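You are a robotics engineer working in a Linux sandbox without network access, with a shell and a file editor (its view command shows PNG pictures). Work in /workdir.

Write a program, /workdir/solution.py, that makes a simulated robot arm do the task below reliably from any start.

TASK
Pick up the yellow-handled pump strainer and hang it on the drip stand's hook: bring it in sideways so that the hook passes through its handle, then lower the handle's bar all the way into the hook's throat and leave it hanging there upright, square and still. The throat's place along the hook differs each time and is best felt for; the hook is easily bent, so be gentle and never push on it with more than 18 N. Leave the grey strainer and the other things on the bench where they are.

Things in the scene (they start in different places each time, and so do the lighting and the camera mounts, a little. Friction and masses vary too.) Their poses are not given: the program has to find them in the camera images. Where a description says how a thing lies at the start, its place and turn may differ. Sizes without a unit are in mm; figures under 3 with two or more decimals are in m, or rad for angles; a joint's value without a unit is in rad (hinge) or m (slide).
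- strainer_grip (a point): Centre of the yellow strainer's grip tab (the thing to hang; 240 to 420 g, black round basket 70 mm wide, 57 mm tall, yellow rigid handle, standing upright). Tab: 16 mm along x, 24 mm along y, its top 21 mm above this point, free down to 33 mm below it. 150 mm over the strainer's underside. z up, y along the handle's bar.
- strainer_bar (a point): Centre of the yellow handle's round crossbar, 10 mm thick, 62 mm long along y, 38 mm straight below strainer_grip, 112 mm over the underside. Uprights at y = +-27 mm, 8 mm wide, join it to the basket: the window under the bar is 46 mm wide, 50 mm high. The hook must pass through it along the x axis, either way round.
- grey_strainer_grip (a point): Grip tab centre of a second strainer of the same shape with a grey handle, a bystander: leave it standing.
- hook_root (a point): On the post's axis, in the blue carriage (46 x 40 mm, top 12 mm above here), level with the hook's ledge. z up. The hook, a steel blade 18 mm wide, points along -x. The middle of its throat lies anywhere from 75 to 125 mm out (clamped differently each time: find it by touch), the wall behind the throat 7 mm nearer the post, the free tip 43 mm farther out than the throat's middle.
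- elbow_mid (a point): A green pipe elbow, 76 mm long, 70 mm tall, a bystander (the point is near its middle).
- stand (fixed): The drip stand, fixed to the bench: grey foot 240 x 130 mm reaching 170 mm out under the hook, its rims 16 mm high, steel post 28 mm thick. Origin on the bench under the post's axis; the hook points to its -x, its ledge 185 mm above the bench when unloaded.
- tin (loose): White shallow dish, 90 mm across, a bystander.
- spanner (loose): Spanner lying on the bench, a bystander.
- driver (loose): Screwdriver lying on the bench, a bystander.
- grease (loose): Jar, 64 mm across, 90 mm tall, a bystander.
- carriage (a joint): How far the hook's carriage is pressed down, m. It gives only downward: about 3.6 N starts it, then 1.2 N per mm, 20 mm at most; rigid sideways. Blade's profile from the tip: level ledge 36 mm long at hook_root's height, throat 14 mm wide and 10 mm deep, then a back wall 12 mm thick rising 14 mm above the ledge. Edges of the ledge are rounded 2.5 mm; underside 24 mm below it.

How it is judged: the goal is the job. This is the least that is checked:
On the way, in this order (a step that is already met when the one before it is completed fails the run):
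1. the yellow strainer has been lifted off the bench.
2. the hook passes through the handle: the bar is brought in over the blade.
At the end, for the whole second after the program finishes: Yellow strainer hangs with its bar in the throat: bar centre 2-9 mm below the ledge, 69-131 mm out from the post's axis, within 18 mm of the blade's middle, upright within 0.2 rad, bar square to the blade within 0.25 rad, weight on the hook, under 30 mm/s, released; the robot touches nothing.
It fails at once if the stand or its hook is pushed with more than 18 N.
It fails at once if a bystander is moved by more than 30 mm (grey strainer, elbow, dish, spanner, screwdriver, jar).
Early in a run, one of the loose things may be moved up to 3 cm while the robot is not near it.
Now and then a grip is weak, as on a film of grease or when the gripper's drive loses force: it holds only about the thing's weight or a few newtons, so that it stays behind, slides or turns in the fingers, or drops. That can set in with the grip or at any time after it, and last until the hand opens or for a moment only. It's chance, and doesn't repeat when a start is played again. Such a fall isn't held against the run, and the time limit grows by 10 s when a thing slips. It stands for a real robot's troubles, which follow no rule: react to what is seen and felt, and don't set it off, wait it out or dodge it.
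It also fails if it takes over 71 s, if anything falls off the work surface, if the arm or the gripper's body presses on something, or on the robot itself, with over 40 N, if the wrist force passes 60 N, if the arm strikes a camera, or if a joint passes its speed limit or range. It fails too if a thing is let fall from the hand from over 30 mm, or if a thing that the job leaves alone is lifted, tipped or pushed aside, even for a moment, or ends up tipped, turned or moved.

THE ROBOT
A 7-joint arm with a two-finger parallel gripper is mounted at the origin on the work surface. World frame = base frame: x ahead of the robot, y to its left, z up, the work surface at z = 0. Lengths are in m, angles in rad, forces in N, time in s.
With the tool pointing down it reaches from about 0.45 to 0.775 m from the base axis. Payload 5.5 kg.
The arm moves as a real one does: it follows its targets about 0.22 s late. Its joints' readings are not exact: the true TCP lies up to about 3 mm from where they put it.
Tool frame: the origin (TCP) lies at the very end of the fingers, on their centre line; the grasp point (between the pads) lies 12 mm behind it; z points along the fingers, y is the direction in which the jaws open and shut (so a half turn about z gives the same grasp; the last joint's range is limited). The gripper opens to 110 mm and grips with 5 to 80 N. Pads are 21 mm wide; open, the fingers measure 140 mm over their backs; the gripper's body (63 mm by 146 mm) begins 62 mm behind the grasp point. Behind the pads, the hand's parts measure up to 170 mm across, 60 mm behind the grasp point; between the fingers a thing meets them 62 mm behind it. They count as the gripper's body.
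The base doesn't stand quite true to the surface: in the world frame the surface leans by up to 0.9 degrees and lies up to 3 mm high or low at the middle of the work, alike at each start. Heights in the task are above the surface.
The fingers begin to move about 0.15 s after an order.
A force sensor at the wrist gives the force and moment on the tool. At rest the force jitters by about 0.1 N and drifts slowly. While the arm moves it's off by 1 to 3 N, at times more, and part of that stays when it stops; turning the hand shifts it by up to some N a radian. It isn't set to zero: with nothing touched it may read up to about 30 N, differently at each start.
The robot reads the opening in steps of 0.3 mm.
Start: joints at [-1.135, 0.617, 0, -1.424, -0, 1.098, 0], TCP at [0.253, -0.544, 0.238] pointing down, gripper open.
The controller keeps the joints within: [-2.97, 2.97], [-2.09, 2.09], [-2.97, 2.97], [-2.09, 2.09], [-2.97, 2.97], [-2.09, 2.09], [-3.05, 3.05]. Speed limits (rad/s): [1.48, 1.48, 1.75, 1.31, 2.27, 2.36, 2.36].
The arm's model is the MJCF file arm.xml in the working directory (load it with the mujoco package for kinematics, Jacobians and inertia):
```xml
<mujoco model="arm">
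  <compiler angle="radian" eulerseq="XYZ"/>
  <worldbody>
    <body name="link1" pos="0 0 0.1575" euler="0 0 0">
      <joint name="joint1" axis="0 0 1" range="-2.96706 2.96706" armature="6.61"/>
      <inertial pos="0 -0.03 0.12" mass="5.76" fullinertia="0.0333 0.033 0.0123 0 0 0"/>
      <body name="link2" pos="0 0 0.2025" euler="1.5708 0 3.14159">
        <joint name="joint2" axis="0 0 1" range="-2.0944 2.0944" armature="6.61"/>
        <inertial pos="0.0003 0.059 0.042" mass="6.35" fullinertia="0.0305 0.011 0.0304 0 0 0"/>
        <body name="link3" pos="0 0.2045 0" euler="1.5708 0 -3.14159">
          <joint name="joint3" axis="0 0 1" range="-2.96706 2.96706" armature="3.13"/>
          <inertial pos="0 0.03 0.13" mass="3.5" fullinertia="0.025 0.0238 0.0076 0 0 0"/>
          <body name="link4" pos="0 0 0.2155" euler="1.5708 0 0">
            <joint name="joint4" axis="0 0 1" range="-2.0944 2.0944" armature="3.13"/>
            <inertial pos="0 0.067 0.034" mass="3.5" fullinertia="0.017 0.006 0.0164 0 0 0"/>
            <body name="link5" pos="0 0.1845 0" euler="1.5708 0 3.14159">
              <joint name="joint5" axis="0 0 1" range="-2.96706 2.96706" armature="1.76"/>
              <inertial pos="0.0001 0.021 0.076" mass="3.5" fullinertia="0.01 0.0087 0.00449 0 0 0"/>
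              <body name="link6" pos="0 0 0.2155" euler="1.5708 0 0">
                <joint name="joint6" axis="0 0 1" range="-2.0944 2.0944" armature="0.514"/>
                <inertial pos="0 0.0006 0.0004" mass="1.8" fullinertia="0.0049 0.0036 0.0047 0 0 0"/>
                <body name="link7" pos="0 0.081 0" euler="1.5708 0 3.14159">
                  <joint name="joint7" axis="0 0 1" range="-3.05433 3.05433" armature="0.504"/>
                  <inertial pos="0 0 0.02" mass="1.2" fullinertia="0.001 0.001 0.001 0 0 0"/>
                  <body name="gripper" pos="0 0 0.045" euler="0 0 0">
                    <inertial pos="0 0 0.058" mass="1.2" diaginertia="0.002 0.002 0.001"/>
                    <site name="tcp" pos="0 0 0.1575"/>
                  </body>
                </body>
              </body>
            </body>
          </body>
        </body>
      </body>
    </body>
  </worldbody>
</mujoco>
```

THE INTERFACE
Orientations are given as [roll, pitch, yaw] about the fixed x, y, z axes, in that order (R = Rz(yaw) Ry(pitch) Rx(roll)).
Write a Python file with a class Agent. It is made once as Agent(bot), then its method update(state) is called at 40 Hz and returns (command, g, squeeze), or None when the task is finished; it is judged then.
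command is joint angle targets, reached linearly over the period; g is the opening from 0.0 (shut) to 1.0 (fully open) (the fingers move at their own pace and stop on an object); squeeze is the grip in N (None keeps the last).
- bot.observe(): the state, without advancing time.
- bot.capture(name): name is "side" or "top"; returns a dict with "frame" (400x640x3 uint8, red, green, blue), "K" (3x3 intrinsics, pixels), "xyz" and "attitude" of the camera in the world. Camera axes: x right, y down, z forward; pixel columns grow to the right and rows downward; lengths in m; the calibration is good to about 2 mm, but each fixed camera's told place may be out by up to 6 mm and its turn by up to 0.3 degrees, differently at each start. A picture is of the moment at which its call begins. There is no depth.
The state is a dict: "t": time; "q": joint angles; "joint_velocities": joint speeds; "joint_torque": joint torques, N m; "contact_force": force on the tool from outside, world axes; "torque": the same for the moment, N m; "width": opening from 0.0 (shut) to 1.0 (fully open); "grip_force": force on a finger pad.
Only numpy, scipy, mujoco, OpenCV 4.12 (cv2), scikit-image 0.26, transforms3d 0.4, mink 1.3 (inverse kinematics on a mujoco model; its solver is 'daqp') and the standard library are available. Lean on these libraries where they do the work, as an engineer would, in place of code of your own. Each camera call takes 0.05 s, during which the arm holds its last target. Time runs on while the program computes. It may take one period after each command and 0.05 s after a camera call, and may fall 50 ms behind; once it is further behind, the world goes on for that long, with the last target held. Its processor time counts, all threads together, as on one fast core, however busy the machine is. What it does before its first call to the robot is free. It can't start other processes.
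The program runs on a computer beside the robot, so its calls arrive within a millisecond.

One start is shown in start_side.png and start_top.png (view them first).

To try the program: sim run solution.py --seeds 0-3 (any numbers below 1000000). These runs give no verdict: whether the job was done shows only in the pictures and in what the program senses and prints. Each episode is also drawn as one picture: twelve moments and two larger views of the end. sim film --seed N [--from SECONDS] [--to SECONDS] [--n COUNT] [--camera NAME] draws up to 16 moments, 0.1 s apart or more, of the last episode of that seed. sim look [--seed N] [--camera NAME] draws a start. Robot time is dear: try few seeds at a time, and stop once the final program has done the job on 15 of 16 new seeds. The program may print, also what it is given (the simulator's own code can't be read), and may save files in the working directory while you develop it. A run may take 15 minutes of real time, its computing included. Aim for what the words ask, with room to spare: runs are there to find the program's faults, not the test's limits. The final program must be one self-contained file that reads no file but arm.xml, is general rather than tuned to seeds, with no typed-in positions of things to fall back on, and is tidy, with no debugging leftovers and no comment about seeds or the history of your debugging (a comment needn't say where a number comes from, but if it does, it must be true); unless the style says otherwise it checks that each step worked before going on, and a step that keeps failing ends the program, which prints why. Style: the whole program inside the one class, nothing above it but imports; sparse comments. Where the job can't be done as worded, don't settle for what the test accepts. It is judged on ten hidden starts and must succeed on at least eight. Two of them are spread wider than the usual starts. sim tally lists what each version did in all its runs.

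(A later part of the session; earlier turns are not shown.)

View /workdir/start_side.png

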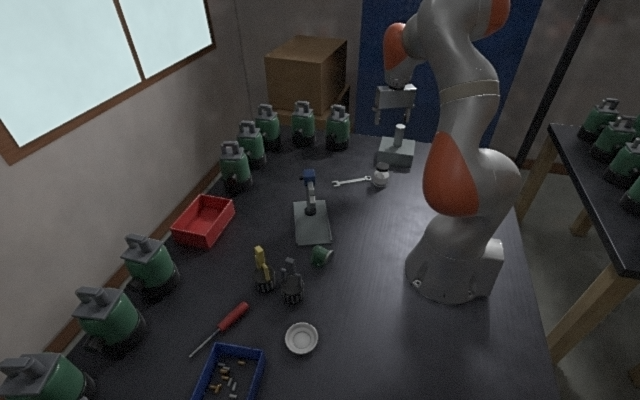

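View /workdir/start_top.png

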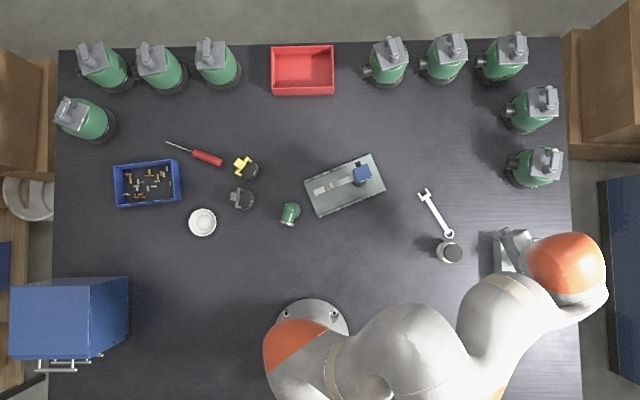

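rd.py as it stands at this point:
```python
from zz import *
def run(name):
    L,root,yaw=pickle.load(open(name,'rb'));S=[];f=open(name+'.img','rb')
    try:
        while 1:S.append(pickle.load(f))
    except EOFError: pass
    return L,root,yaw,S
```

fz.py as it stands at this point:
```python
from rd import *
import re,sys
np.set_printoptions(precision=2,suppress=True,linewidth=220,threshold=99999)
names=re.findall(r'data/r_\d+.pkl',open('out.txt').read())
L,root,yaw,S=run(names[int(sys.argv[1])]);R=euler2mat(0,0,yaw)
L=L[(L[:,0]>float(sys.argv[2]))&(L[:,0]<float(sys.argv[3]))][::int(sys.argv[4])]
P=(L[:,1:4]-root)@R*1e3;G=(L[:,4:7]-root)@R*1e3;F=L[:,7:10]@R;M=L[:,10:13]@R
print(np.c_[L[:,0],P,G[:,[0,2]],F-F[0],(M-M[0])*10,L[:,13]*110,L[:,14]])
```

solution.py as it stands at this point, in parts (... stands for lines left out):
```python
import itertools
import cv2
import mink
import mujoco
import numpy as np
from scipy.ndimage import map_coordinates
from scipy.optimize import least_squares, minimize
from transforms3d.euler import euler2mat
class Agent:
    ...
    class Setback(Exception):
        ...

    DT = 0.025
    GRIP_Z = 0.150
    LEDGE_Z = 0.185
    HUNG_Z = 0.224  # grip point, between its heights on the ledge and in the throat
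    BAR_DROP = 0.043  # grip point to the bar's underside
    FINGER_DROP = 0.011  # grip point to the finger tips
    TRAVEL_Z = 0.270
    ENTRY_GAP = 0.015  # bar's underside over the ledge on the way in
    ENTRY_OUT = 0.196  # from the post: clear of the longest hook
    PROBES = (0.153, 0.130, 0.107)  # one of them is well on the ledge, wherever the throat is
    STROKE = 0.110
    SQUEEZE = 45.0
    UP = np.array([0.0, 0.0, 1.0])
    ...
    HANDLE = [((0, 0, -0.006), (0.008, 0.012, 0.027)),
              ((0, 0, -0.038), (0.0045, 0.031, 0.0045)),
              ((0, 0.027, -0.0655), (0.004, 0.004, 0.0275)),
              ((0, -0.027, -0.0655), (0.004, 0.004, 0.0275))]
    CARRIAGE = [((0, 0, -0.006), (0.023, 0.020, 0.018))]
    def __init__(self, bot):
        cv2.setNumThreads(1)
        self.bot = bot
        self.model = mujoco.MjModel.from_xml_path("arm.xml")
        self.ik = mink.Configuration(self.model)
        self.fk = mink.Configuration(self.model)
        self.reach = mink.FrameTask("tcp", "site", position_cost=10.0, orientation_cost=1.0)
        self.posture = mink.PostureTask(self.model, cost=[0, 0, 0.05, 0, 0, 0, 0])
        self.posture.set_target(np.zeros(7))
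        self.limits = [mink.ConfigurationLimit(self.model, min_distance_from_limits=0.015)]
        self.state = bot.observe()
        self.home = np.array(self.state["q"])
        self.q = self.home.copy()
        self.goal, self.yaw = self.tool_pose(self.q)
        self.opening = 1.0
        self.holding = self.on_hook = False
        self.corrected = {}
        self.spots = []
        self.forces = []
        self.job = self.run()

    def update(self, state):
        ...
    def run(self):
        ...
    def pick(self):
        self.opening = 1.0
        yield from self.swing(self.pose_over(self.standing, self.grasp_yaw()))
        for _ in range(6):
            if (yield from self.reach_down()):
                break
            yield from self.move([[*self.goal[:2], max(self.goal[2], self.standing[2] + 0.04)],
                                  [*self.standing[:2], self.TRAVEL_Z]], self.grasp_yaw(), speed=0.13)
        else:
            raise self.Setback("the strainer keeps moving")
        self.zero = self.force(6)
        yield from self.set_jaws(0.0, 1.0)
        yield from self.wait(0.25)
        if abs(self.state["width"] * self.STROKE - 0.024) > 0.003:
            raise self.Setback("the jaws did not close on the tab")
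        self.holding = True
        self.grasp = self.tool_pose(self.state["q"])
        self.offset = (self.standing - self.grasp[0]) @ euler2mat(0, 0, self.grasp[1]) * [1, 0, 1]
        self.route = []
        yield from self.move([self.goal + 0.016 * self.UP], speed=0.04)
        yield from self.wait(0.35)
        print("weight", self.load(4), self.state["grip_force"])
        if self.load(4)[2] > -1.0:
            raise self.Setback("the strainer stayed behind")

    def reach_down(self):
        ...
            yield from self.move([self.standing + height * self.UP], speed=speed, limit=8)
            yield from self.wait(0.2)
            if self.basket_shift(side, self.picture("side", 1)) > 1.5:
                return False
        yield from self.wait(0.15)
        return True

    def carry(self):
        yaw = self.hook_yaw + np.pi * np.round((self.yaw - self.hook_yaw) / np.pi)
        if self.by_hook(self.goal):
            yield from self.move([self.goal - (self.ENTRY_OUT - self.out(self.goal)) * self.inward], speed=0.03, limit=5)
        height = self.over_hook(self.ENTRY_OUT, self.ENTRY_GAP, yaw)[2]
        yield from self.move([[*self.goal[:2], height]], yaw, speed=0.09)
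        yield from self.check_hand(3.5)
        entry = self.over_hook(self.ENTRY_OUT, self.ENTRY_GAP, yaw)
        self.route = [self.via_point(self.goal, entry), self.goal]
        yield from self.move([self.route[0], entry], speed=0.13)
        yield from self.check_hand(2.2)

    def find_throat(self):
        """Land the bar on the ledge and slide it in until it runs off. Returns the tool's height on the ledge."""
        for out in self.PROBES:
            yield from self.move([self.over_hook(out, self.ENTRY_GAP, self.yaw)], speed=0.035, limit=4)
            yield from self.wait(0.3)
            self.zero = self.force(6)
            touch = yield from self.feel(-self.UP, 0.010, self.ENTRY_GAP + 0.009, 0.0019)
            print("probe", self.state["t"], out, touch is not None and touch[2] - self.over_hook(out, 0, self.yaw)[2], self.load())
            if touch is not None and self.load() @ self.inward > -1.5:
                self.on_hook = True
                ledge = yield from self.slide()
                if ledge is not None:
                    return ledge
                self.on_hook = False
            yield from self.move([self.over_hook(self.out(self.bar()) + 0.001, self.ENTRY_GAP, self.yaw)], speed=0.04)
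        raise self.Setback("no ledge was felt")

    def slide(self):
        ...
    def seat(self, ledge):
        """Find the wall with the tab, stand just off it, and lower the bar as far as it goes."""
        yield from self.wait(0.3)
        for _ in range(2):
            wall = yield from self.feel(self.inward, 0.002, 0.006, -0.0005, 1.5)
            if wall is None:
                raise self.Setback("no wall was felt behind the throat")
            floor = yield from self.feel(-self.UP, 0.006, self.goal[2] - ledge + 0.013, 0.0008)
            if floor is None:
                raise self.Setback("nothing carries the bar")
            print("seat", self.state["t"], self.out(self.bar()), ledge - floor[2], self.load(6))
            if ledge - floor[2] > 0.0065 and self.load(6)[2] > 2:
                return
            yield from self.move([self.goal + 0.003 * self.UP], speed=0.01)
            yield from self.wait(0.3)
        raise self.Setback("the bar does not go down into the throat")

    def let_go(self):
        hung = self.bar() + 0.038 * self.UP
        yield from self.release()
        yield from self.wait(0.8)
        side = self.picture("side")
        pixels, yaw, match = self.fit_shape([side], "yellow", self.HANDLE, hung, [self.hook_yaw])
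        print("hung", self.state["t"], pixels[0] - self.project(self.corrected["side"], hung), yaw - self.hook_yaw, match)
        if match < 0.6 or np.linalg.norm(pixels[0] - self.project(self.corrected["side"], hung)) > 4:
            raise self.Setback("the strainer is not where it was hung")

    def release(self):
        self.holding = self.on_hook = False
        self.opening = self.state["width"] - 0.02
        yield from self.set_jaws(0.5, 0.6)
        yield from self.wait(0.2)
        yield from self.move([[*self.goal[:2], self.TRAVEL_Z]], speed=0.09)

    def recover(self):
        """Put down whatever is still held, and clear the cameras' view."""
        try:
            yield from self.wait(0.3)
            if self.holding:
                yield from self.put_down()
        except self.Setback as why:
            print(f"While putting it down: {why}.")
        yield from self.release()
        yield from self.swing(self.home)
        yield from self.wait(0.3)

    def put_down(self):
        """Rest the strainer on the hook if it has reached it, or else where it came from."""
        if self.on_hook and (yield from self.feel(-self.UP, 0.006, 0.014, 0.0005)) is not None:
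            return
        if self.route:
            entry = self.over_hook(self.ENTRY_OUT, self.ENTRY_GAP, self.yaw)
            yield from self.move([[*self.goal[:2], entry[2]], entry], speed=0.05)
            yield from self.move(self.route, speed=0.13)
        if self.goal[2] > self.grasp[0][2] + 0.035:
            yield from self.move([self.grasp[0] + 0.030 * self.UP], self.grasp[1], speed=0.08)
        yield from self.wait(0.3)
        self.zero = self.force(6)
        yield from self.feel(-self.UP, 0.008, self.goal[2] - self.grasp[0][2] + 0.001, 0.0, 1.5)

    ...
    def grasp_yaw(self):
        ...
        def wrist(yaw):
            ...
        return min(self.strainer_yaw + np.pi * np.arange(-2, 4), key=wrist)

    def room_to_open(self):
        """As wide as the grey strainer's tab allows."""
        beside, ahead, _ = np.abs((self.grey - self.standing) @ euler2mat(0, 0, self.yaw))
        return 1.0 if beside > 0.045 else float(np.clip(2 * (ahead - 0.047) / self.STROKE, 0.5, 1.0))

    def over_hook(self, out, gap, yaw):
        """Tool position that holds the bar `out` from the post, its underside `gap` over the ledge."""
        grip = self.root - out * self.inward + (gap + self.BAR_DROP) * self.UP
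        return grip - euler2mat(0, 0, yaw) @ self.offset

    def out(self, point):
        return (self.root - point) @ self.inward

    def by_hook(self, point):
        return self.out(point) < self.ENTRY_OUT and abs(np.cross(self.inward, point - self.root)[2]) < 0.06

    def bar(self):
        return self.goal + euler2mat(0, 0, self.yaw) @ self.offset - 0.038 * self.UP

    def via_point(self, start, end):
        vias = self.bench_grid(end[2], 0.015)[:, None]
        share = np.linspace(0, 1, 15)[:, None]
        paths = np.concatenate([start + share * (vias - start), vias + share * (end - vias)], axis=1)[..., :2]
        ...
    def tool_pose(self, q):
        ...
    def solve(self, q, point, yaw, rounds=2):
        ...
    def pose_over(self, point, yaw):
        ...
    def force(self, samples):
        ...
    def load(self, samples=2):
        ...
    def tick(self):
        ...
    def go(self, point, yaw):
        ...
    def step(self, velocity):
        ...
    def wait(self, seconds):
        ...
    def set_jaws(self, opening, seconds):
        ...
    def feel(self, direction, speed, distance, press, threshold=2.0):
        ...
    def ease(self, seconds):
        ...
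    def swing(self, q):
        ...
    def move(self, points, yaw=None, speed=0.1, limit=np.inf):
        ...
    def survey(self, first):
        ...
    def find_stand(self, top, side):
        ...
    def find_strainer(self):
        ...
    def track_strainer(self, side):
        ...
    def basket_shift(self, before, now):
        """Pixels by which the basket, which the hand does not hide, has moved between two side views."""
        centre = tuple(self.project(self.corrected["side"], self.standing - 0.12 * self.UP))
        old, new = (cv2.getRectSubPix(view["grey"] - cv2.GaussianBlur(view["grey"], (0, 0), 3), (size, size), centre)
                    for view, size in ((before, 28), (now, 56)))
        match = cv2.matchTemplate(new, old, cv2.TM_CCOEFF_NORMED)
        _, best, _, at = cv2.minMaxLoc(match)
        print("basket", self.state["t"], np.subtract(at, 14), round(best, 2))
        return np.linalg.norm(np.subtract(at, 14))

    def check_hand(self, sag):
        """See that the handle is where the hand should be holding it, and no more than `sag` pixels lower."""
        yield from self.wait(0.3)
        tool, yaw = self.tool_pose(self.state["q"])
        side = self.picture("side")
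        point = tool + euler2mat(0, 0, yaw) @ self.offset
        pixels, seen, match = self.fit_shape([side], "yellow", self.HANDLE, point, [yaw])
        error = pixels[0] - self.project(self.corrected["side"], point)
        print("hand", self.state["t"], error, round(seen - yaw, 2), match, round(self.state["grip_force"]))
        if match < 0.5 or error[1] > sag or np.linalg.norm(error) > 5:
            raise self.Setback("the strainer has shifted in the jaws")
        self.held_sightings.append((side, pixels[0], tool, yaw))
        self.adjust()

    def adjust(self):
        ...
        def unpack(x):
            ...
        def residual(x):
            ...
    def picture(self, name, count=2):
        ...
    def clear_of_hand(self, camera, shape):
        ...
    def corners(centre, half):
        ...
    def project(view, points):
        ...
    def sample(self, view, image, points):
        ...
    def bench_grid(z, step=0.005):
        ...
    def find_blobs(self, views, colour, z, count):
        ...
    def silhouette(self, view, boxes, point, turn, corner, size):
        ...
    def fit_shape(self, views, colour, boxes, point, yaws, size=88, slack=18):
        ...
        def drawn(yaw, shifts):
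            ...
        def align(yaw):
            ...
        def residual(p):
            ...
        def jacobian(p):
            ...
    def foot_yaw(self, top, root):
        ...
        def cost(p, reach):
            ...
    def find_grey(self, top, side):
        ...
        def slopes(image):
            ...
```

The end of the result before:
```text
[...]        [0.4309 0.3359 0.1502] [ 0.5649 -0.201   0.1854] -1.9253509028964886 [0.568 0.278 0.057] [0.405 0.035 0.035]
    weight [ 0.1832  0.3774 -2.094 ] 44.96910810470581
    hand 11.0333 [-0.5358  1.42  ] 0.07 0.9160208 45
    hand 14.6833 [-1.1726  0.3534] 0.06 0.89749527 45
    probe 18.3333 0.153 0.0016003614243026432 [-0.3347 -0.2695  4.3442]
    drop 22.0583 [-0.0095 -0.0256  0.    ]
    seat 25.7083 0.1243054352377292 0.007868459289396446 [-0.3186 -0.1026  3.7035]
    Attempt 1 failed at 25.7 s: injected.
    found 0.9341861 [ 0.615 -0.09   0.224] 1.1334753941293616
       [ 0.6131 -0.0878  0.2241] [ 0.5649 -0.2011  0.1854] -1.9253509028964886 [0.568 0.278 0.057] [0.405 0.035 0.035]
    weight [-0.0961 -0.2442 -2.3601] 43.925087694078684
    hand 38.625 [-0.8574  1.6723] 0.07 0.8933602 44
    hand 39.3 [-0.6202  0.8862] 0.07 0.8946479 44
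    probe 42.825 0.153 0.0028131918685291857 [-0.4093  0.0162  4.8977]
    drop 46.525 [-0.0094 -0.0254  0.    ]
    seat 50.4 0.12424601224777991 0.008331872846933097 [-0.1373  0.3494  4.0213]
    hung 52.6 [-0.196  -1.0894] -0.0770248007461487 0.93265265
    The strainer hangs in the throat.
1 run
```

```bash
cd /workdir; cp all.txt out.txt; python fz.py 1 26.2 28.6 3
cat > hung.py <<'E'
from rd import *
import re
A=[]
for n in re.findall(r'data/r_\d+.pkl',open('out.txt').read()):
  L,root,yaw,S=run(n);R=euler2mat(0,0,yaw)
  c=S[-3][2];im=(S[-3][2]['frame']/2+S[-4][2]['frame']/2).astype(np.float32)
  y,x=np.mgrid[.055:-.055:-.00045,-.19:.03:.00045];uv=proj(c,(root+np.c_[x.ravel(),y.ravel(),0*x.ravel()]@R.T)).reshape(*x.shape,2).astype(np.float32)
  a=cv2.remap(im,uv[...,0],uv[...,1],cv2.INTER_CUBIC)
  c=S[-1][2];b=crop(255*(c['frame']/255)**.8,proj(c,root+R@[-.1,0,-.03])[0],28,a.shape[0]/56)
  A.append(np.hstack([a,b]))
sheet(A,2,'t.png')
E
python hung.py
```

View /workdir/t.png

```text
[[  26.23 -153.31   -0.17   29.53 -153.31   29.53    0.      0.      0.      0.      0.      0.     81.42    0.  ]
 [  26.3  -153.31   -0.17   29.53 -153.31   29.53   -0.07   -0.07   -0.03    0.03   -0.04    0.01   69.58    0.  ]
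 [  26.38 -153.31   -0.17   29.53 -153.31   29.53    0.07   -0.02    0.1    -0.02    0.04   -0.03   57.19    0.  ]
 [  26.45 -153.31   -0.17   29.53 -153.31   29.53   -0.02   -0.04   -0.      0.04   -0.01   -0.07   44.23    0.  ]
 [  26.52 -153.31   -0.17   29.53 -153.31   29.53   -0.02   -0.      0.03    0.04    0.02   -0.09   32.12    0.  ]
 [  26.6  -153.31   -0.08   29.57 -153.31   29.53   -0.55   -5.02    1.09   -8.98    0.41   -0.17   23.66   44.73]
 [  26.68 -153.31   -0.17   29.54 -153.31   29.53    0.     -0.15    0.76   -0.41    0.22   -0.03   23.66   44.75]
 [  26.75 -153.31   -0.17   29.54 -153.31   29.53    0.03   -0.      0.78   -0.11    0.21   -0.09   23.66   44.75]
 [  26.82 -153.31   -0.18   29.54 -153.31   29.53    0.04   -0.58    0.31    0.01    0.02    0.     23.95   15.75]
 [  26.9  -153.31   -0.19   29.52 -153.31   29.53   -0.09   -0.04    0.45   -0.7    -0.05    0.03   23.95   12.42]
 [  26.98 -153.31   -0.19   29.52 -153.31   30.22    0.07   -0.03    0.41   -0.44    0.04    0.01   23.95   12.3 ]
 [  27.05 -153.31   -0.2    29.53 -153.31   33.53    0.03   -0.03    0.17   -0.39   -0.05   -0.06   23.95   12.29]
 [  27.12 -153.31   -0.24   29.9  -153.31   38.36   -0.1     0.05   -1.53   -0.31   -0.11    0.04   23.95   12.29]
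 [  27.2  -153.31   -0.27   31.47 -153.31   42.88    0.23   -0.16   -1.61   -0.03   -0.16   -0.01   23.95   12.29]
 [  27.27 -153.31   -0.25   34.45 -153.31   45.35    0.05   -0.4    -1.51   -0.01   -0.12    0.05   23.95   12.29]
 [  27.35 -153.31   -0.21   38.14 -153.31   45.53    0.15   -0.45   -0.8    -0.65   -0.03    0.08   23.95   12.29]
 [  27.43 -153.3    -0.18   41.36 -153.31   45.53    0.22   -0.4    -0.53   -1.     -0.09    0.02   23.95   12.29]
 [  27.5  -153.3    -0.18   43.39 -153.31   45.53   -0.24   -0.44   -0.46   -0.8    -0.1    -0.     23.95   12.29]
 [  27.57 -153.31   -0.19   44.45 -153.31   45.53   -0.36   -0.34   -0.39   -0.57   -0.08    0.1    23.95   12.29]
 [  27.65 -153.31   -0.2    44.99 -153.31   45.53   -0.23   -0.2    -0.82   -0.61   -0.11   -0.04   23.66   12.29]
 [  27.73 -153.31   -0.21   45.25 -153.31   45.53   -0.09   -0.3    -0.88   -0.55   -0.07    0.01   23.66   12.29]
 [  27.8  -153.31   -0.22   45.37 -153.31   45.53   -0.02   -0.17   -0.66   -0.43   -0.14    0.03   23.66   12.29]
 [  27.88 -153.31   -0.22   45.43 -153.31   45.53   -0.11   -0.11   -0.88   -0.42   -0.14   -0.01   23.66   12.29]
 [  27.95 -153.31   -0.22   45.46 -153.31   45.53   -0.1    -0.09   -0.72   -0.41   -0.06    0.03   23.66   12.29]
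 [  28.02 -153.31   -0.22   45.47 -153.31   45.53   -0.12   -0.18   -0.8    -0.39   -0.1    -0.03   23.66   12.29]
 [  28.1  -153.31   -0.22   45.48 -153.31   45.53   -0.04   -0.19   -0.85   -0.42   -0.15    0.01   23.66   12.29]
 [  28.18 -153.31   -0.22   45.48 -153.31   45.53   -0.08   -0.14   -0.76   -0.42   -0.09    0.03   23.66   12.29]
 [  28.25 -153.31   -0.22   45.48 -153.31   45.53   -0.08   -0.19   -0.84   -0.41   -0.09    0.     23.66   12.29]
 [  28.32 -153.31   -0.22   45.48 -153.31   44.93   -0.05   -0.2    -0.84   -0.46   -0.05    0.02   23.66   12.29]
 [  28.4  -153.31   -0.2    45.44 -153.31   44.33   -0.14   -0.2    -0.65   -0.36   -0.06    0.01   23.66   12.29]
 [  28.48 -153.31   -0.2    45.23 -153.31   43.73   -0.21   -0.19    0.43   -0.38   -0.14    0.09   23.66   12.29]
 [  28.55 -153.31   -0.18   44.85 -153.31   45.39   -0.31   -0.42    0.82   -0.54   -0.26    0.02   23.66   12.29]]
```

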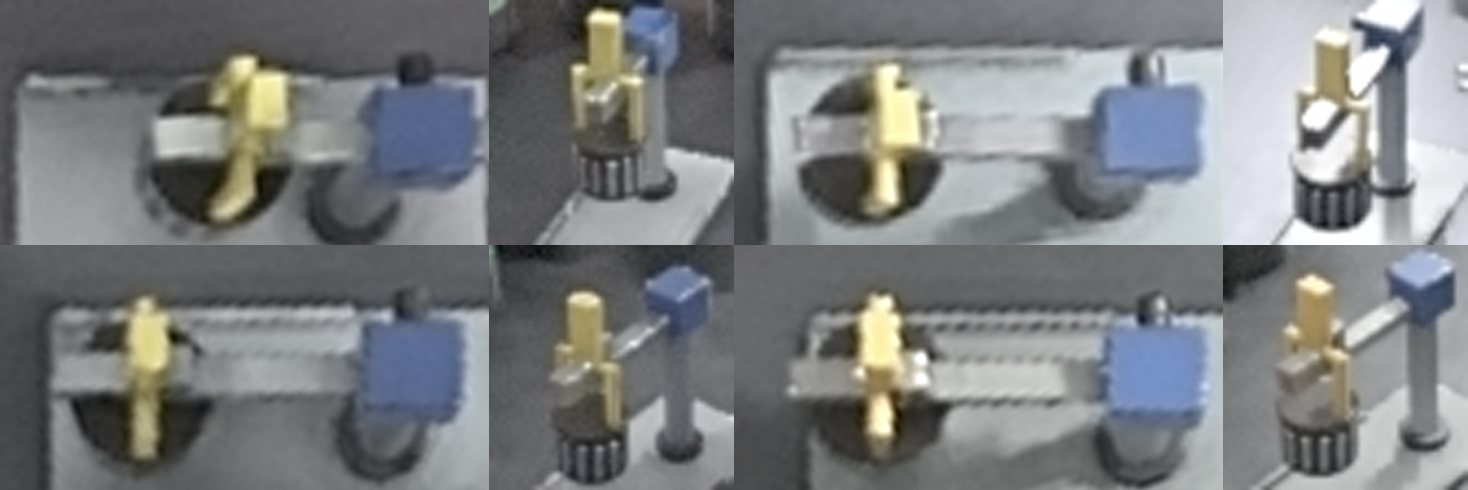

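```bash
cd /workdir; python - <<'E'
import re
s=open('solution.py').read()
def between(a,b,new):
    global s
    i=s.index(a);j=s.index(b,i) if b else len(s);s=s[:i]+new+s[j:]
s=re.sub(r'''\n *print\(["'](weight|probe|drop|seat|hung|found|track|basket|hand|ratio|  )["'],.*''','',s)
s=s.replace("TRAVEL_Z = 0.270","TRAVEL_Z = 0.290").replace("position_cost=10.0","position_cost=30.0")
s=s.replace('''        if self.load(4)[2] > -1.0:
            raise self.Setback("the strainer stayed behind")
''','''        if self.load(4)[2] > -1.0:
            raise self.Setback("the strainer stayed behind")
        self.check_squeeze()
''')
between("    def carry(self):","    def find_throat",'''    def carry(self):
        """Take the strainer to the hook's free end, noting the way back."""
        yaw = self.hook_yaw + np.pi * np.round((self.yaw - self.hook_yaw) / np.pi)
        if self.by_hook(self.goal):
            clear = self.goal - (self.ENTRY_OUT - self.out(self.goal)) * self.inward
            self.route = [(self.goal, self.yaw)]
            yield from self.move([clear], speed=0.03, limit=5)
            self.route.append((clear, self.yaw))
        else:
            self.route = [(self.goal + 0.014 * self.UP, self.yaw)]
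        yield from self.move([[*self.goal[:2], self.over_hook(self.ENTRY_OUT, yaw)[2]]], yaw, speed=0.09)
        self.route.append((self.goal, yaw))
        yield from self.check_hand(4.0)
        entry = self.over_hook(self.ENTRY_OUT, yaw)
        via = self.via_point(self.goal, entry)
        yield from self.move([via, entry], speed=0.13)
        self.route += [(via, yaw), (entry, yaw)]
        yield from self.check_hand(2.2)

''')
between("        if self.route:\n            entry","        yield from self.wait(0.3)\n        self.zero = self.force(6)\n        yield from self.feel(-self.UP, 0.008",'''        if self.route:
            yield from self.move([[*self.goal[:2], self.route[-1][0][2]]], speed=0.04)
        for point, yaw in reversed(self.route):
            slow = self.by_hook(point) or self.by_hook(self.goal + 0.01 * self.inward)
            yield from self.move([point], yaw, speed=0.04 if slow else 0.12)
''')
s=s.replace("slow = self.by_hook(point) or self.by_hook(self.goal + 0.01 * self.inward)\n            yield from self.move([point], yaw, speed=0.04 if slow else 0.12)","yield from self.move([point], yaw, speed=0.04 if self.by_hook(point) else 0.12)")
s=s.replace(", self.ENTRY_GAP, self.yaw)",", self.yaw)")
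s=s.replace('''    def over_hook(self, out, gap, yaw):
        """Tool position that holds the bar `out` from the post, its underside `gap` over the ledge."""''','''    def over_hook(self, out, yaw):
        """Tool position that holds the bar at entry height, `out` from the post."""''').replace("(gap + self.BAR_DROP)","(self.ENTRY_GAP + self.BAR_DROP)")
s=s.replace("    def bar(self):\n        return self.goal + euler2mat(0, 0, self.yaw) @ self.offset - 0.038 * self.UP","    def held_grip(self):\n        return self.goal + euler2mat(0, 0, self.yaw) @ self.offset")
s=s.replace("self.bar() + 0.038 * self.UP","self.held_grip()").replace("self.bar()","self.held_grip()")
s=s.replace('''        self.opening = self.state["width"] - 0.02
        yield from self.set_jaws(0.5, 0.6)''','''        self.opening = max(self.opening, self.state["width"] - 0.02)
        yield from self.set_jaws(max(self.opening, 0.5), 0.6)''')
s=s.replace("self.swing(self.home)","self.swing(self.pose_over(*self.tool_pose(self.home)))")
s=s.replace('''    def check_hand(self''','''    def check_squeeze(self):
        if self.state["grip_force"] < 0.5 * self.SQUEEZE:
            raise self.Setback("the grip has gone weak")

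    def check_hand(self''').replace('''        yield from self.wait(0.3)
        tool, yaw =''','''        yield from self.wait(0.3)
        self.check_squeeze()
        tool, yaw =''')
s=s.replace("pixels, seen, match = self.fit_shape([side]","pixels, _, match = self.fit_shape([side]").replace("pixels, yaw, match = self.fit_shape([side], \"yellow\", self.HANDLE, hung","pixels, _, match = self.fit_shape([side], \"yellow\", self.HANDLE, hung")
s=s.replace("        _, best, _, at = cv2.minMaxLoc(match)\n        return np.linalg.norm(np.subtract(at, 14))","        return np.linalg.norm(np.subtract(cv2.minMaxLoc(match)[3], 14))")
open('solution.py','w').write(s)
E
cat solution.py; awk 'length>120{print FILENAME": "FNR}' solution.py
```

```text
import itertools

import cv2
import mink
import mujoco
import numpy as np
from scipy.ndimage import map_coordinates
from scipy.optimize import least_squares, minimize
from transforms3d.euler import euler2mat


class Agent:
    """Finds the strainer and the stand by camera, and the hook's throat by touch."""

    class Setback(Exception):
        """A step did not work."""

    DT = 0.025
    GRIP_Z = 0.150
    LEDGE_Z = 0.185
    HUNG_Z = 0.224  # grip point, between its heights on the ledge and in the throat
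    BAR_DROP = 0.043  # grip point to the bar's underside
    FINGER_DROP = 0.011  # grip point to the finger tips
    TRAVEL_Z = 0.290
    ENTRY_GAP = 0.015  # bar's underside over the ledge on the way in
    ENTRY_OUT = 0.196  # from the post: clear of the longest hook
    PROBES = (0.153, 0.130, 0.107)  # one of them is well on the ledge, wherever the throat is
    STROKE = 0.110
    SQUEEZE = 45.0
    UP = np.array([0.0, 0.0, 1.0])

    # Boxes as (centre, half size), about the grip point or the hook's root.
    HANDLE = [((0, 0, -0.006), (0.008, 0.012, 0.027)),
              ((0, 0, -0.038), (0.0045, 0.031, 0.0045)),
              ((0, 0.027, -0.0655), (0.004, 0.004, 0.0275)),
              ((0, -0.027, -0.0655), (0.004, 0.004, 0.0275))]
    CARRIAGE = [((0, 0, -0.006), (0.023, 0.020, 0.018))]

    def __init__(self, bot):
        cv2.setNumThreads(1)
        self.bot = bot
        self.model = mujoco.MjModel.from_xml_path("arm.xml")
        self.ik = mink.Configuration(self.model)
        self.fk = mink.Configuration(self.model)
        self.reach = mink.FrameTask("tcp", "site", position_cost=30.0, orientation_cost=1.0)
        self.posture = mink.PostureTask(self.model, cost=[0, 0, 0.05, 0, 0, 0, 0])
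        self.posture.set_target(np.zeros(7))
        self.limits = [mink.ConfigurationLimit(self.model, min_distance_from_limits=0.015)]
        self.state = bot.observe()
        self.home = np.array(self.state["q"])
        self.q = self.home.copy()
        self.goal, self.yaw = self.tool_pose(self.q)
        self.opening = 1.0
        self.holding = self.on_hook = False
        self.corrected = {}
        self.spots = []
        self.forces = []
        self.job = self.run()

    def update(self, state):
        self.state = state
        self.forces = self.forces[-19:] + [np.array(state["contact_force"])]
        try:
            next(self.job)
        except StopIteration:
            return None
        return self.q.copy(), self.opening, self.SQUEEZE

    # The job

    def run(self):
        for attempt in range(4):
            try:
                self.survey(attempt == 0)
                yield from self.pick()
                yield from self.carry()
                ledge = yield from self.find_throat()
                yield from self.seat(ledge)
                yield from self.let_go()
                print("The strainer hangs in the throat.")
                return
            except self.Setback as why:
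                print(f"Attempt {attempt + 1} failed at {self.state['t']:.1f} s: {why}.")
            yield from self.recover()
        print("Giving up.")

    def pick(self):
        self.opening = 1.0
        yield from self.swing(self.pose_over(self.standing, self.grasp_yaw()))
        for _ in range(6):
            if (yield from self.reach_down()):
                break
            yield from self.move([[*self.goal[:2], max(self.goal[2], self.standing[2] + 0.04)],
                                  [*self.standing[:2], self.TRAVEL_Z]], self.grasp_yaw(), speed=0.13)
        else:
            raise self.Setback("the strainer keeps moving")
        self.zero = self.force(6)
        yield from self.set_jaws(0.0, 1.0)
        yield from self.wait(0.25)
        if abs(self.state["width"] * self.STROKE - 0.024) > 0.003:
            raise self.Setback("the jaws did not close on the tab")
        self.holding = True
        self.grasp = self.tool_pose(self.state["q"])
        self.offset = (self.standing - self.grasp[0]) @ euler2mat(0, 0, self.grasp[1]) * [1, 0, 1]
        self.route = []
        yield from self.move([self.goal + 0.016 * self.UP], speed=0.04)
        yield from self.wait(0.35)
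        if self.load(4)[2] > -1.0:
            raise self.Setback("the strainer stayed behind")
        self.check_squeeze()

    def reach_down(self):
        """Bring the open jaws round the tab. Returns False as soon as the strainer is seen to have moved."""
        yield from self.wait(0.15)
        side = self.picture("side")
        if self.track_strainer(side) > 0.003:
            return False
        self.opening = self.room_to_open()
        for height, speed in ((0.035, 0.13), (-self.FINGER_DROP, 0.05)):
            yield from self.move([self.standing + height * self.UP], speed=speed, limit=8)
            yield from self.wait(0.2)
            if self.basket_shift(side, self.picture("side", 1)) > 1.5:
                return False
        yield from self.wait(0.15)
        return True

    def carry(self):
        """Take the strainer to the hook's free end, noting the way back."""
        yaw = self.hook_yaw + np.pi * np.round((self.yaw - self.hook_yaw) / np.pi)
        if self.by_hook(self.goal):
            clear = self.goal - (self.ENTRY_OUT - self.out(self.goal)) * self.inward
            self.route = [(self.goal, self.yaw)]
            yield from self.move([clear], speed=0.03, limit=5)
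            self.route.append((clear, self.yaw))
        else:
            self.route = [(self.goal + 0.014 * self.UP, self.yaw)]
        yield from self.move([[*self.goal[:2], self.over_hook(self.ENTRY_OUT, yaw)[2]]], yaw, speed=0.09)
        self.route.append((self.goal, yaw))
        yield from self.check_hand(4.0)
        entry = self.over_hook(self.ENTRY_OUT, yaw)
        via = self.via_point(self.goal, entry)
        yield from self.move([via, entry], speed=0.13)
        self.route += [(via, yaw), (entry, yaw)]
        yield from self.check_hand(2.2)

    def find_throat(self):
        """Land the bar on the ledge and slide it in until it runs off. Returns the tool's height on the ledge."""
        for out in self.PROBES:
            yield from self.move([self.over_hook(out, self.yaw)], speed=0.035, limit=4)
            yield from self.wait(0.3)
            self.zero = self.force(6)
            touch = yield from self.feel(-self.UP, 0.010, self.ENTRY_GAP + 0.009, 0.0019)
            if touch is not None and self.load() @ self.inward > -1.5:
                self.on_hook = True
                ledge = yield from self.slide()
                if ledge is not None:
                    return ledge
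                self.on_hook = False
            yield from self.move([self.over_hook(self.out(self.held_grip()) + 0.001, self.yaw)], speed=0.04)
        raise self.Setback("no ledge was felt")

    def slide(self):
        start, pressed = self.goal, self.load(6)[2]
        while self.load()[2] > 0.45 * pressed:
            gone = (self.goal - start) @ self.inward
            if self.load() @ self.inward < -4.5:
                if gone < 0.005:
                    return None  # the bar is against the hook's tip
                raise self.Setback("the bar is blocked on the ledge")
            if gone > 0.048:
                raise self.Setback("the ledge does not end")
            yield from self.step((0.003 if gone < 0.0015 else 0.008) * self.inward + 0.003 * (self.load()[2] > 6.5) * self.UP)
        return self.goal[2] + 0.0019

    def seat(self, ledge):
        """Find the wall with the tab, stand just off it, and lower the bar as far as it goes."""
        yield from self.wait(0.3)
        for _ in range(2):
            wall = yield from self.feel(self.inward, 0.002, 0.006, -0.0005, 1.5)
            if wall is None:
                raise self.Setback("no wall was felt behind the throat")
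            floor = yield from self.feel(-self.UP, 0.006, self.goal[2] - ledge + 0.013, 0.0008)
            if floor is None:
                raise self.Setback("nothing carries the bar")
            if ledge - floor[2] > 0.0065 and self.load(6)[2] > 2:
                return
            yield from self.move([self.goal + 0.003 * self.UP], speed=0.01)
            yield from self.wait(0.3)
        raise self.Setback("the bar does not go down into the throat")

    def let_go(self):
        hung = self.held_grip()
        yield from self.release()
        yield from self.wait(0.8)
        side = self.picture("side")
        pixels, _, match = self.fit_shape([side], "yellow", self.HANDLE, hung, [self.hook_yaw])
        if match < 0.6 or np.linalg.norm(pixels[0] - self.project(self.corrected["side"], hung)) > 4:
            raise self.Setback("the strainer is not where it was hung")

    def release(self):
        self.holding = self.on_hook = False
        self.opening = max(self.opening, self.state["width"] - 0.02)
        yield from self.set_jaws(max(self.opening, 0.5), 0.6)
        yield from self.wait(0.2)
        yield from self.move([[*self.goal[:2], self.TRAVEL_Z]], speed=0.09)

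    def recover(self):
        """Put down whatever is still held, and clear the cameras' view."""
        try:
            yield from self.wait(0.3)
            if self.holding:
                yield from self.put_down()
        except self.Setback as why:
            print(f"While putting it down: {why}.")
        yield from self.release()
        yield from self.swing(self.pose_over(*self.tool_pose(self.home)))
        yield from self.wait(0.3)

    def put_down(self):
        """Rest the strainer on the hook if it has reached it, or else where it came from."""
        if self.on_hook and (yield from self.feel(-self.UP, 0.006, 0.014, 0.0005)) is not None:
            return
        if self.route:
            yield from self.move([[*self.goal[:2], self.route[-1][0][2]]], speed=0.04)
        for point, yaw in reversed(self.route):
            yield from self.move([point], yaw, speed=0.04 if self.by_hook(point) else 0.12)
        yield from self.wait(0.3)
        self.zero = self.force(6)
        yield from self.feel(-self.UP, 0.008, self.goal[2] - self.grasp[0][2] + 0.001, 0.0, 1.5)

    # Planning

    def grasp_yaw(self):
        """Of the equivalent grasps, the one that keeps the last joint nearest mid range throughout."""
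        entry = self.root - self.ENTRY_OUT * self.inward
        turn = (self.hook_yaw - self.strainer_yaw + np.pi / 2) % np.pi - np.pi / 2

        def wrist(yaw):
            return max(abs(np.arctan2(p[1], p[0]) + np.pi - y) for p, y in ((self.standing, yaw), (entry, yaw + turn)))

        return min(self.strainer_yaw + np.pi * np.arange(-2, 4), key=wrist)

    def room_to_open(self):
        """As wide as the grey strainer's tab allows."""
        beside, ahead, _ = np.abs((self.grey - self.standing) @ euler2mat(0, 0, self.yaw))
        return 1.0 if beside > 0.045 else float(np.clip(2 * (ahead - 0.047) / self.STROKE, 0.5, 1.0))

    def over_hook(self, out, yaw):
        """Tool position that holds the bar at entry height, `out` from the post."""
        grip = self.root - out * self.inward + (self.ENTRY_GAP + self.BAR_DROP) * self.UP
        return grip - euler2mat(0, 0, yaw) @ self.offset

    def out(self, point):
        return (self.root - point) @ self.inward

    def by_hook(self, point):
        return self.out(point) < self.ENTRY_OUT and abs(np.cross(self.inward, point - self.root)[2]) < 0.06

    def held_grip(self):
        return self.goal + euler2mat(0, 0, self.yaw) @ self.offset

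    def via_point(self, start, end):
        vias = self.bench_grid(end[2], 0.015)[:, None]
        share = np.linspace(0, 1, 15)[:, None]
        paths = np.concatenate([start + share * (vias - start), vias + share * (end - vias)], axis=1)[..., :2]
        cost = np.linalg.norm(np.diff(paths, axis=1), axis=2).sum(axis=1)
        blade = [(self.root - out * self.inward, 0.06, 30) for out in (0, 0.045, 0.09, 0.13)]
        for point, room, weight in [(self.grey, 0.115, 10), (self.grey, 0.085, 100), (self.elbow, 0.09, 2),
                                    (np.zeros(3), 0.41, 20), *blade]:
            cost += weight * np.maximum(room - np.linalg.norm(paths - point[:2], axis=2).min(axis=1), 0)
        return vias[cost.argmin(), 0]

    # Motion

    def tool_pose(self, q):
        self.fk.update(np.array(q))
        pose = self.fk.get_transform_frame_to_world("tcp", "site")
        turn = pose.rotation().as_matrix()
        yaw = np.arctan2(turn[1, 0], turn[0, 0])
        unwrapped = q[0] + np.pi - q[6]
        return pose.translation().copy(), yaw + 2 * np.pi * np.round((unwrapped - yaw) / (2 * np.pi))

    def solve(self, q, point, yaw, rounds=2):
        self.ik.update(q)
        self.reach.set_target(mink.SE3.from_rotation_and_translation(mink.SO3.from_rpy_radians(np.pi, 0, yaw), point))
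        for _ in range(rounds):
            velocity = mink.solve_ik(self.ik, [self.reach, self.posture], 1.0, "daqp", 1e-3, limits=self.limits)
            self.ik.integrate_inplace(velocity, 1.0)
        return self.ik.q.copy()

    def pose_over(self, point, yaw):
        q = self.home.copy()
        q[0] = np.arctan2(point[1], point[0])
        q[6] = q[0] + np.pi - yaw
        return self.solve(q, np.array([*point[:2], self.TRAVEL_Z]), yaw, 30)

    def force(self, samples):
        return np.mean(self.forces[-samples:], axis=0)

    def load(self, samples=2):
        return self.force(samples) - self.zero

    def tick(self):
        yield
        if self.holding and self.state["width"] * self.STROKE < 0.019:
            self.holding = False
            raise self.Setback("the strainer slipped out of the jaws")

    def go(self, point, yaw):
        self.goal, self.yaw = np.array(point), yaw
        self.q = self.solve(self.q, self.goal, yaw)
        yield from self.tick()

    def step(self, velocity):
        yield from self.go(self.goal + velocity * self.DT, self.yaw)

    def wait(self, seconds):
        for _ in range(round(seconds / self.DT)):
            yield from self.tick()

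    def set_jaws(self, opening, seconds):
        start = self.opening
        for share in self.ease(seconds):
            self.opening = start + share * (opening - start)
            yield

    def feel(self, direction, speed, distance, press, threshold=2.0):
        """Creep until something resists, then stand `press` beyond that place. Returns the place, or None."""
        start, lag = self.goal, 0.0
        while lag < 0.3:
            if (self.goal - start) @ direction < distance:
                yield from self.step(speed * direction)
            else:
                lag += self.DT
                yield from self.tick()
            if -self.load() @ direction > threshold or np.linalg.norm(self.load()) > 2 * threshold:
                behind = (self.goal - self.tool_pose(self.state["q"])[0]) @ direction + 2 * speed * self.DT
                touch = self.goal - behind * direction
                yield from self.go(touch + press * direction, self.yaw)
                yield from self.wait(0.4)
< truncated lines 341-363 >
...rce(1) - before) > limit:
                here = self.tool_pose(self.state["q"])[0]
                yield from self.go(here + 0.5 * (here - self.goal), self.yaw)
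                raise self.Setback("something was in the way")

    # Finding things

    def survey(self, first):
        self.views = [self.picture("top"), self.picture("side")]
        if first or not hasattr(self, "root"):
            self.find_stand(*self.views)
        self.find_strainer()

    def find_stand(self, top, side):
        for point, _ in self.find_blobs([top], "blue", self.LEDGE_Z, 20):
            self.hook_yaw, score = self.foot_yaw(top, point)
            if score > 0.35:
                break
        else:
            raise self.Setback("the stand is not to be seen")
        self.inward = euler2mat(0, 0, self.hook_yaw)[:, 0]
        self.root = self.root_guess = point
        self.root_sightings = []
        for view, noise in ((top, (0.5, 0.5)), (side, (1.0, 2.5))):
            pixels, _, match = self.fit_shape([view], "blue", self.CARRIAGE, point, [self.hook_yaw])
            if view is top or match > 0.85:
                self.root_sightings.append((view, pixels[0], np.array(noise)))

    def find_strainer(self):
        views = [{**view, **self.corrected.get(view["name"], {})} for view in self.views]
        point, _ = max((next(self.find_blobs(views, "yellow", z, 1)) for z in (self.GRIP_Z, self.HUNG_Z)),
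                       key=lambda found: found[1])
        pixels, self.strainer_yaw, match = self.fit_shape(
            views, "yellow", self.HANDLE, point, np.radians(np.arange(0, 180, 12)))
        if match < 0.8:
            raise self.Setback("no upright yellow strainer is to be seen")
        doubt = 0.0005
        if point[2] == self.HUNG_Z:
            self.strainer_yaw, doubt = self.hook_yaw, 0.004
        elif self.by_hook(point):
            point, doubt = point + 0.008 * self.UP, 0.004
        self.spots.append((point, doubt, list(zip(self.views, pixels))))
        self.held_sightings = []
        self.adjust()
        self.elbow = next(self.find_blobs(views, "green", 0.035, 1))[0]
        self.grey = self.find_grey(*[{**view, **self.corrected[view["name"]]} for view in self.views])

    def track_strainer(self, side):
        """Update the strainer's place from a side view, and return how far it has moved."""
        before = self.standing
        pixels, yaw, match = self.fit_shape([side], "yellow", self.HANDLE, before, [self.strainer_yaw])
        if np.linalg.norm(pixels[0] - self.project(self.corrected["side"], before)) > 0.8:
            self.spots.append((*self.spots[-1][:2], [(side, pixels[0])]))
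            self.strainer_yaw = yaw
            self.adjust()
        return np.linalg.norm(self.standing - before)

    def basket_shift(self, before, now):
        """Pixels by which the basket, which the hand does not hide, has moved between two side views."""
        centre = tuple(self.project(self.corrected["side"], self.standing - 0.12 * self.UP))
        old, new = (cv2.getRectSubPix(view["grey"] - cv2.GaussianBlur(view["grey"], (0, 0), 3), (size, size), centre)
                    for view, size in ((before, 28), (now, 56)))
        match = cv2.matchTemplate(new, old, cv2.TM_CCOEFF_NORMED)
        return np.linalg.norm(np.subtract(cv2.minMaxLoc(match)[3], 14))

    def check_squeeze(self):
        if self.state["grip_force"] < 0.5 * self.SQUEEZE:
            raise self.Setback("the grip has gone weak")

    def check_hand(self, sag):
        """See that the handle is where the hand should be holding it, and no more than `sag` pixels lower."""
        yield from self.wait(0.3)
        self.check_squeeze()
        tool, yaw = self.tool_pose(self.state["q"])
        side = self.picture("side")
        point = tool + euler2mat(0, 0, yaw) @ self.offset
        pixels, _, match = self.fit_shape([side], "yellow", self.HANDLE, point, [yaw])
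        error = pixels[0] - self.project(self.corrected["side"], point)
        if match < 0.5 or error[1] > sag or np.linalg.norm(error) > 5:
            raise self.Setback("the strainer has shifted in the jaws")
        self.held_sightings.append((side, pixels[0], tool, yaw))
        self.adjust()

    def adjust(self):
        """Weigh all sightings against the likely errors of the cameras and the bench."""
        guess = np.array([self.root_guess] + [point for point, _, _ in self.spots])
        doubts = [(0.2, 0.2, 0.0005)] + [(0.2, 0.2, doubt) for _, doubt, _ in self.spots]
        spread = np.r_[np.tile([0.0035] * 3 + [0.0025] * 3, 2), 0.002, 0.007, 0.007, [0.001] * 3, np.ravel(doubts)]

        def unpack(x):
            mounts, bench, play, moves = np.split(x * spread, [12, 15, 18])
            cameras = {v["name"]: {"K": v["K"], "xyz": v["xyz"] + e[:3], "R": euler2mat(*e[3:]) @ v["R"]}
                       for v, e in zip(self.views, mounts.reshape(2, 6))}
            points = guess + moves.reshape(-1, 3)
            points[:, 2] += bench[0] + (points - guess[:2].mean(axis=0))[:, :2] @ bench[1:]
            offset = None
            if self.held_sightings:
                # The jaws centre the tab along y and leave it where it stood along x and z.
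                offset = (points[-1] - self.grasp[0]) @ euler2mat(0, 0, self.grasp[1]) * [1, 0, 1] + play
            return cameras, points, offset

        def residual(x):
            cameras, points, offset = unpack(x)
            seen = [(v, uv, points[0], noise) for v, uv, noise in self.root_sightings]
            seen += [(v, uv, p, 0.4) for p, (_, _, sightings) in zip(points[1:], self.spots) for v, uv in sightings]
            seen += [(v, uv, tool + euler2mat(0, 0, yaw) @ offset, 0.6) for v, uv, tool, yaw in self.held_sightings]
            return np.concatenate([x, *((self.project(cameras[v["name"]], p) - uv) / noise for v, uv, p, noise in seen)])

        best = least_squares(residual, np.zeros(len(spread)), method="lm", xtol=1e-3)
        self.corrected, points, self.offset = unpack(best.x)
        self.root, self.standing = points[0], points[-1]

    # Pictures

    def picture(self, name, count=2):
        shots = [self.bot.capture(name) for _ in range(count)]
        r, g, b = cv2.split(np.mean([s["frame"] for s in shots], axis=0, dtype=np.float32))
        view = {"name": name, "K": np.array(shots[0]["K"]), "xyz": np.array(shots[0]["xyz"]),
                "R": euler2mat(*shots[0]["attitude"]), "grey": (r + g + b) / 3,
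                "yellow": np.minimum(r, g) - b - 0.5 * np.maximum(np.abs(r - g) - 0.12 * r, 0),
                "blue": b - (r + g) / 2, "green": g - np.maximum(r, b)}
        view["clear"] = self.clear_of_hand(self.corrected.get(name, view), r.shape)
        return view

    def clear_of_hand(self, camera, shape):
        """Mask of the pixels that the hand can neither hide nor mirror things in."""
        tool, yaw = self.tool_pose(self.state["q"])
        turn = euler2mat(0, 0, yaw)
        apart = self.state["width"] * self.STROKE / 2 + 0.0075
        fingers = [((0, y, 0.037), (0.0105, 0.0075, 0.037)) for y in (-apart, apart)]
        mask = np.ones(shape, np.uint8)
        for centre, half in [*fingers, ((0, 0, 0.115), (0.032, 0.073, 0.041))]:
            uv = self.project(camera, tool + self.corners(centre, np.add(half, 0.004)) @ turn.T)
            cv2.fillConvexPoly(mask, cv2.convexHull(np.int32(np.round(uv))), 0)
        return mask

    @staticmethod
    def corners(centre, half):
        return centre + np.array(list(itertools.product((-1, 1), repeat=3))) * half

    @staticmethod
    def project(view, points):
        p = (points - view["xyz"]) @ view["R"] @ view["K"].T
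        return p[..., :2] / p[..., 2:]

    def sample(self, view, image, points):
        uv = self.project(view, points)
        return map_coordinates(image, [uv[..., 1], uv[..., 0]], order=1)

    @staticmethod
    def bench_grid(z, step=0.005):
        x, y = np.mgrid[0.2:0.8:step, -0.55:0.55:step].reshape(2, -1)
        keep = (np.hypot(x, y) > 0.33) & (np.hypot(x, y) < 0.85)
        return np.column_stack([x, y, np.full_like(x, z)])[keep]

    def find_blobs(self, views, colour, z, count):
        grid = self.bench_grid(z)
        scores = []
        for view in views:
            image = np.maximum(view[colour], np.median(view[colour][::4, ::4]))
            blob = cv2.GaussianBlur(image, (0, 0), 2.5) - cv2.GaussianBlur(image, (0, 0), 9)
            scores.append(np.maximum(self.sample(view, blob, grid), 0))
        score = np.prod(scores, axis=0)
        for _ in range(count):
            best = grid[score.argmax()]
            yield best, score.max()
            score[np.linalg.norm(grid - best, axis=1) < 0.04] = 0

    def silhouette(self, view, boxes, point, turn, corner, size):
        canvas = np.zeros((size * 4, size * 4), np.uint8)
        for box in boxes:
            uv = self.project(view, point + self.corners(*box) @ turn.T)
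            cv2.fillConvexPoly(canvas, cv2.convexHull(np.int32(((uv - corner) * 4 + 1.5) * 16)), 255, cv2.LINE_AA, 4)
        small = cv2.resize(np.float32(canvas) / 255, (size, size), interpolation=cv2.INTER_AREA)
        return np.minimum(1.15 * cv2.GaussianBlur(small, (0, 0), 0.9), 1)

    def fit_shape(self, views, colour, boxes, point, yaws, size=88, slack=18):
        """Match a coloured shape: its origin's pixel in each view, its yaw, and the worst match."""
        middle = np.mean([centre for centre, _ in boxes], axis=0)
        corners, patches, masks = [], [], []
        for view in views:
            centre = np.round(self.project(view, point + middle))
            patch, mask = (cv2.getRectSubPix(view[key], (size, size), tuple(centre - 0.5)) for key in (colour, "clear"))
            patch = cv2.GaussianBlur(patch - np.median(patch), (0, 0), 0.6) * mask
            level = max(0.75 * np.sort(patch[22:-22, 22:-22], axis=None)[-30], 5)
            corners.append(centre - size // 2)
            patches.append(np.clip(patch / level, 0, 1))
            masks.append(mask)

        def drawn(yaw, shifts):
            return np.array([self.silhouette(view, boxes, point, euler2mat(0, 0, yaw), corner - shift, size)
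                             for view, corner, shift in zip(views, corners, shifts)])

        def align(yaw):
            total, shifts = 0, []
            for model, patch, mask in zip(drawn(yaw, np.zeros((len(views), 2))), patches, masks):
                model = model[slack:-slack, slack:-slack]
                gain = (2 * cv2.matchTemplate(patch, model, cv2.TM_CCORR)
                        - cv2.matchTemplate(np.float32(mask), model ** 2, cv2.TM_CCORR))
                _, best, _, at = cv2.minMaxLoc(gain)
                total += best
                shifts += [at[0] - slack, at[1] - slack]
            return total, [yaw * 10, *shifts]

        def residual(p):
            return np.ravel(drawn(p[0] / 10, p[1:].reshape(-1, 2)) * masks - patches)

        def jacobian(p):
            return np.column_stack([(residual(p + d) - residual(p - d)) / 0.8 for d in 0.4 * np.eye(len(p))])

        p = least_squares(residual, max(map(align, yaws))[1], jacobian, max_nfev=8, xtol=1e-3).x
        yaw, shifts = p[0] / 10, p[1:].reshape(-1, 2)
        matches = []
        for model, patch in zip(drawn(yaw, shifts) * masks, patches):
            near = cv2.dilate(model, np.ones((11, 11))) > 0.5
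            matches.append(2 * np.sum(model * patch) / (np.sum(model ** 2) + np.sum(patch[near] ** 2) + 1))
        return [self.project(view, point) + shift for view, shift in zip(views, shifts)], yaw, min(matches)

    def foot_yaw(self, top, root):
        """Turn the foot's outline about the post until it lies on the picture's edges."""
        along, across = np.linspace(-0.165, 0.065, 30), np.linspace(-0.06, 0.06, 16)
        edge = np.array([(x, s * 0.065, 0.010, 0, s, 0) for x in along for s in (-1, 1)]
                        + [(x, y, 0.008, s, 0, 0) for y in across for x, s in ((-0.17, -1), (0.07, 1))])
        image = np.log(cv2.GaussianBlur(top["grey"], (0, 0), 1.0) + 10)

        def cost(p, reach):
            turn = euler2mat(0, 0, p[2] / 10)
            points = edge[:, :3] @ turn.T + [root[0] + p[0] / 100, root[1] + p[1] / 100, 0]
            out = reach * edge[:, 3:] @ turn.T
            step = self.sample(top, image, points - out) - self.sample(top, image, points + out)
            return -np.mean(np.tanh(step / 0.4))

        yaw = min(np.radians(np.arange(-180, 180, 2)), key=lambda a: cost([0, 0, a * 10], 0.007))
        start = np.array([0, 0, yaw * 10])
        best = minimize(cost, start, (0.003,), "Nelder-Mead",
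                        options={"initial_simplex": start + 0.3 * np.eye(4, 3), "xatol": 0.01})
        return best.x[2] / 10, -best.fun

    def find_grey(self, top, side):
        """The other basket: upright slots from the side, a round rim and no colour from above."""
        grid = self.bench_grid(0.057, 0.004)
        for point, room in ((self.standing, 0.06), (self.root, 0.09), (self.root - 0.1 * self.inward, 0.09),
                            (self.elbow, 0.06), (self.goal, 0.25)):
            grid = grid[np.linalg.norm((grid - point)[:, :2], axis=1) > room]
        angles = np.linspace(0, 2 * np.pi, 24, endpoint=False)
        ring = np.column_stack([np.cos(angles), np.sin(angles), 0 * angles])

        def slopes(image):
            return [cv2.Sobel(np.log(image + 10), -1, *order) / 8 for order in ((1, 0), (0, 1))]

        across, down = slopes(side["grey"])
        facing = side["xyz"] - grid.mean(axis=0)
        front = ring[ring @ facing > 0.6 * np.linalg.norm(facing[:2])]
        slots = cv2.blur(np.abs(across) - np.abs(down), (5, 5))
        slotted = self.sample(side, slots, grid[:, None] + 0.035 * front - 0.03 * self.UP).mean(axis=1)
        keep = np.argsort(-slotted)[:3000]
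        grid, slotted = grid[keep], slotted[keep]

        rim = grid[:, None] + 0.035 * ring
        normal = self.project(top, rim) - self.project(top, grid)[:, None]
        normal /= np.linalg.norm(normal, axis=2, keepdims=True)
        slope = np.stack([self.sample(top, s, rim) for s in slopes(cv2.GaussianBlur(top["grey"], (0, 0), 0.7))], axis=2)
        rounded = np.mean(np.sum(slope * normal, axis=2) ** 2 / (np.sum(slope ** 2, axis=2) + 0.015 ** 2), axis=1)
        tint = sum(np.abs(top[c] - np.median(top[c])) for c in ("blue", "green"))
        tinted = self.sample(top, cv2.blur(tint, (31, 31)), grid)
        inner, outer = (np.median(self.sample(top, top["grey"], grid[:, None] + r * ring), axis=1) for r in (0.025, 0.06))
        pale = np.maximum(inner / (outer + 1) - 1.1, 0)
        edges = cv2.blur(np.minimum(np.hypot(*slopes(top["grey"])), 0.1), (9, 9))
        tab = self.sample(top, edges, grid + 0.09 * self.UP)
        score = slotted * rounded ** 2 * tab / (1 + (tinted / 12) ** 2 + (pale / 0.3) ** 2)
        return grid[score.argmax()]
solution.py: 172
solution.py: 362
solution.py: 469
solution.py: 628
```

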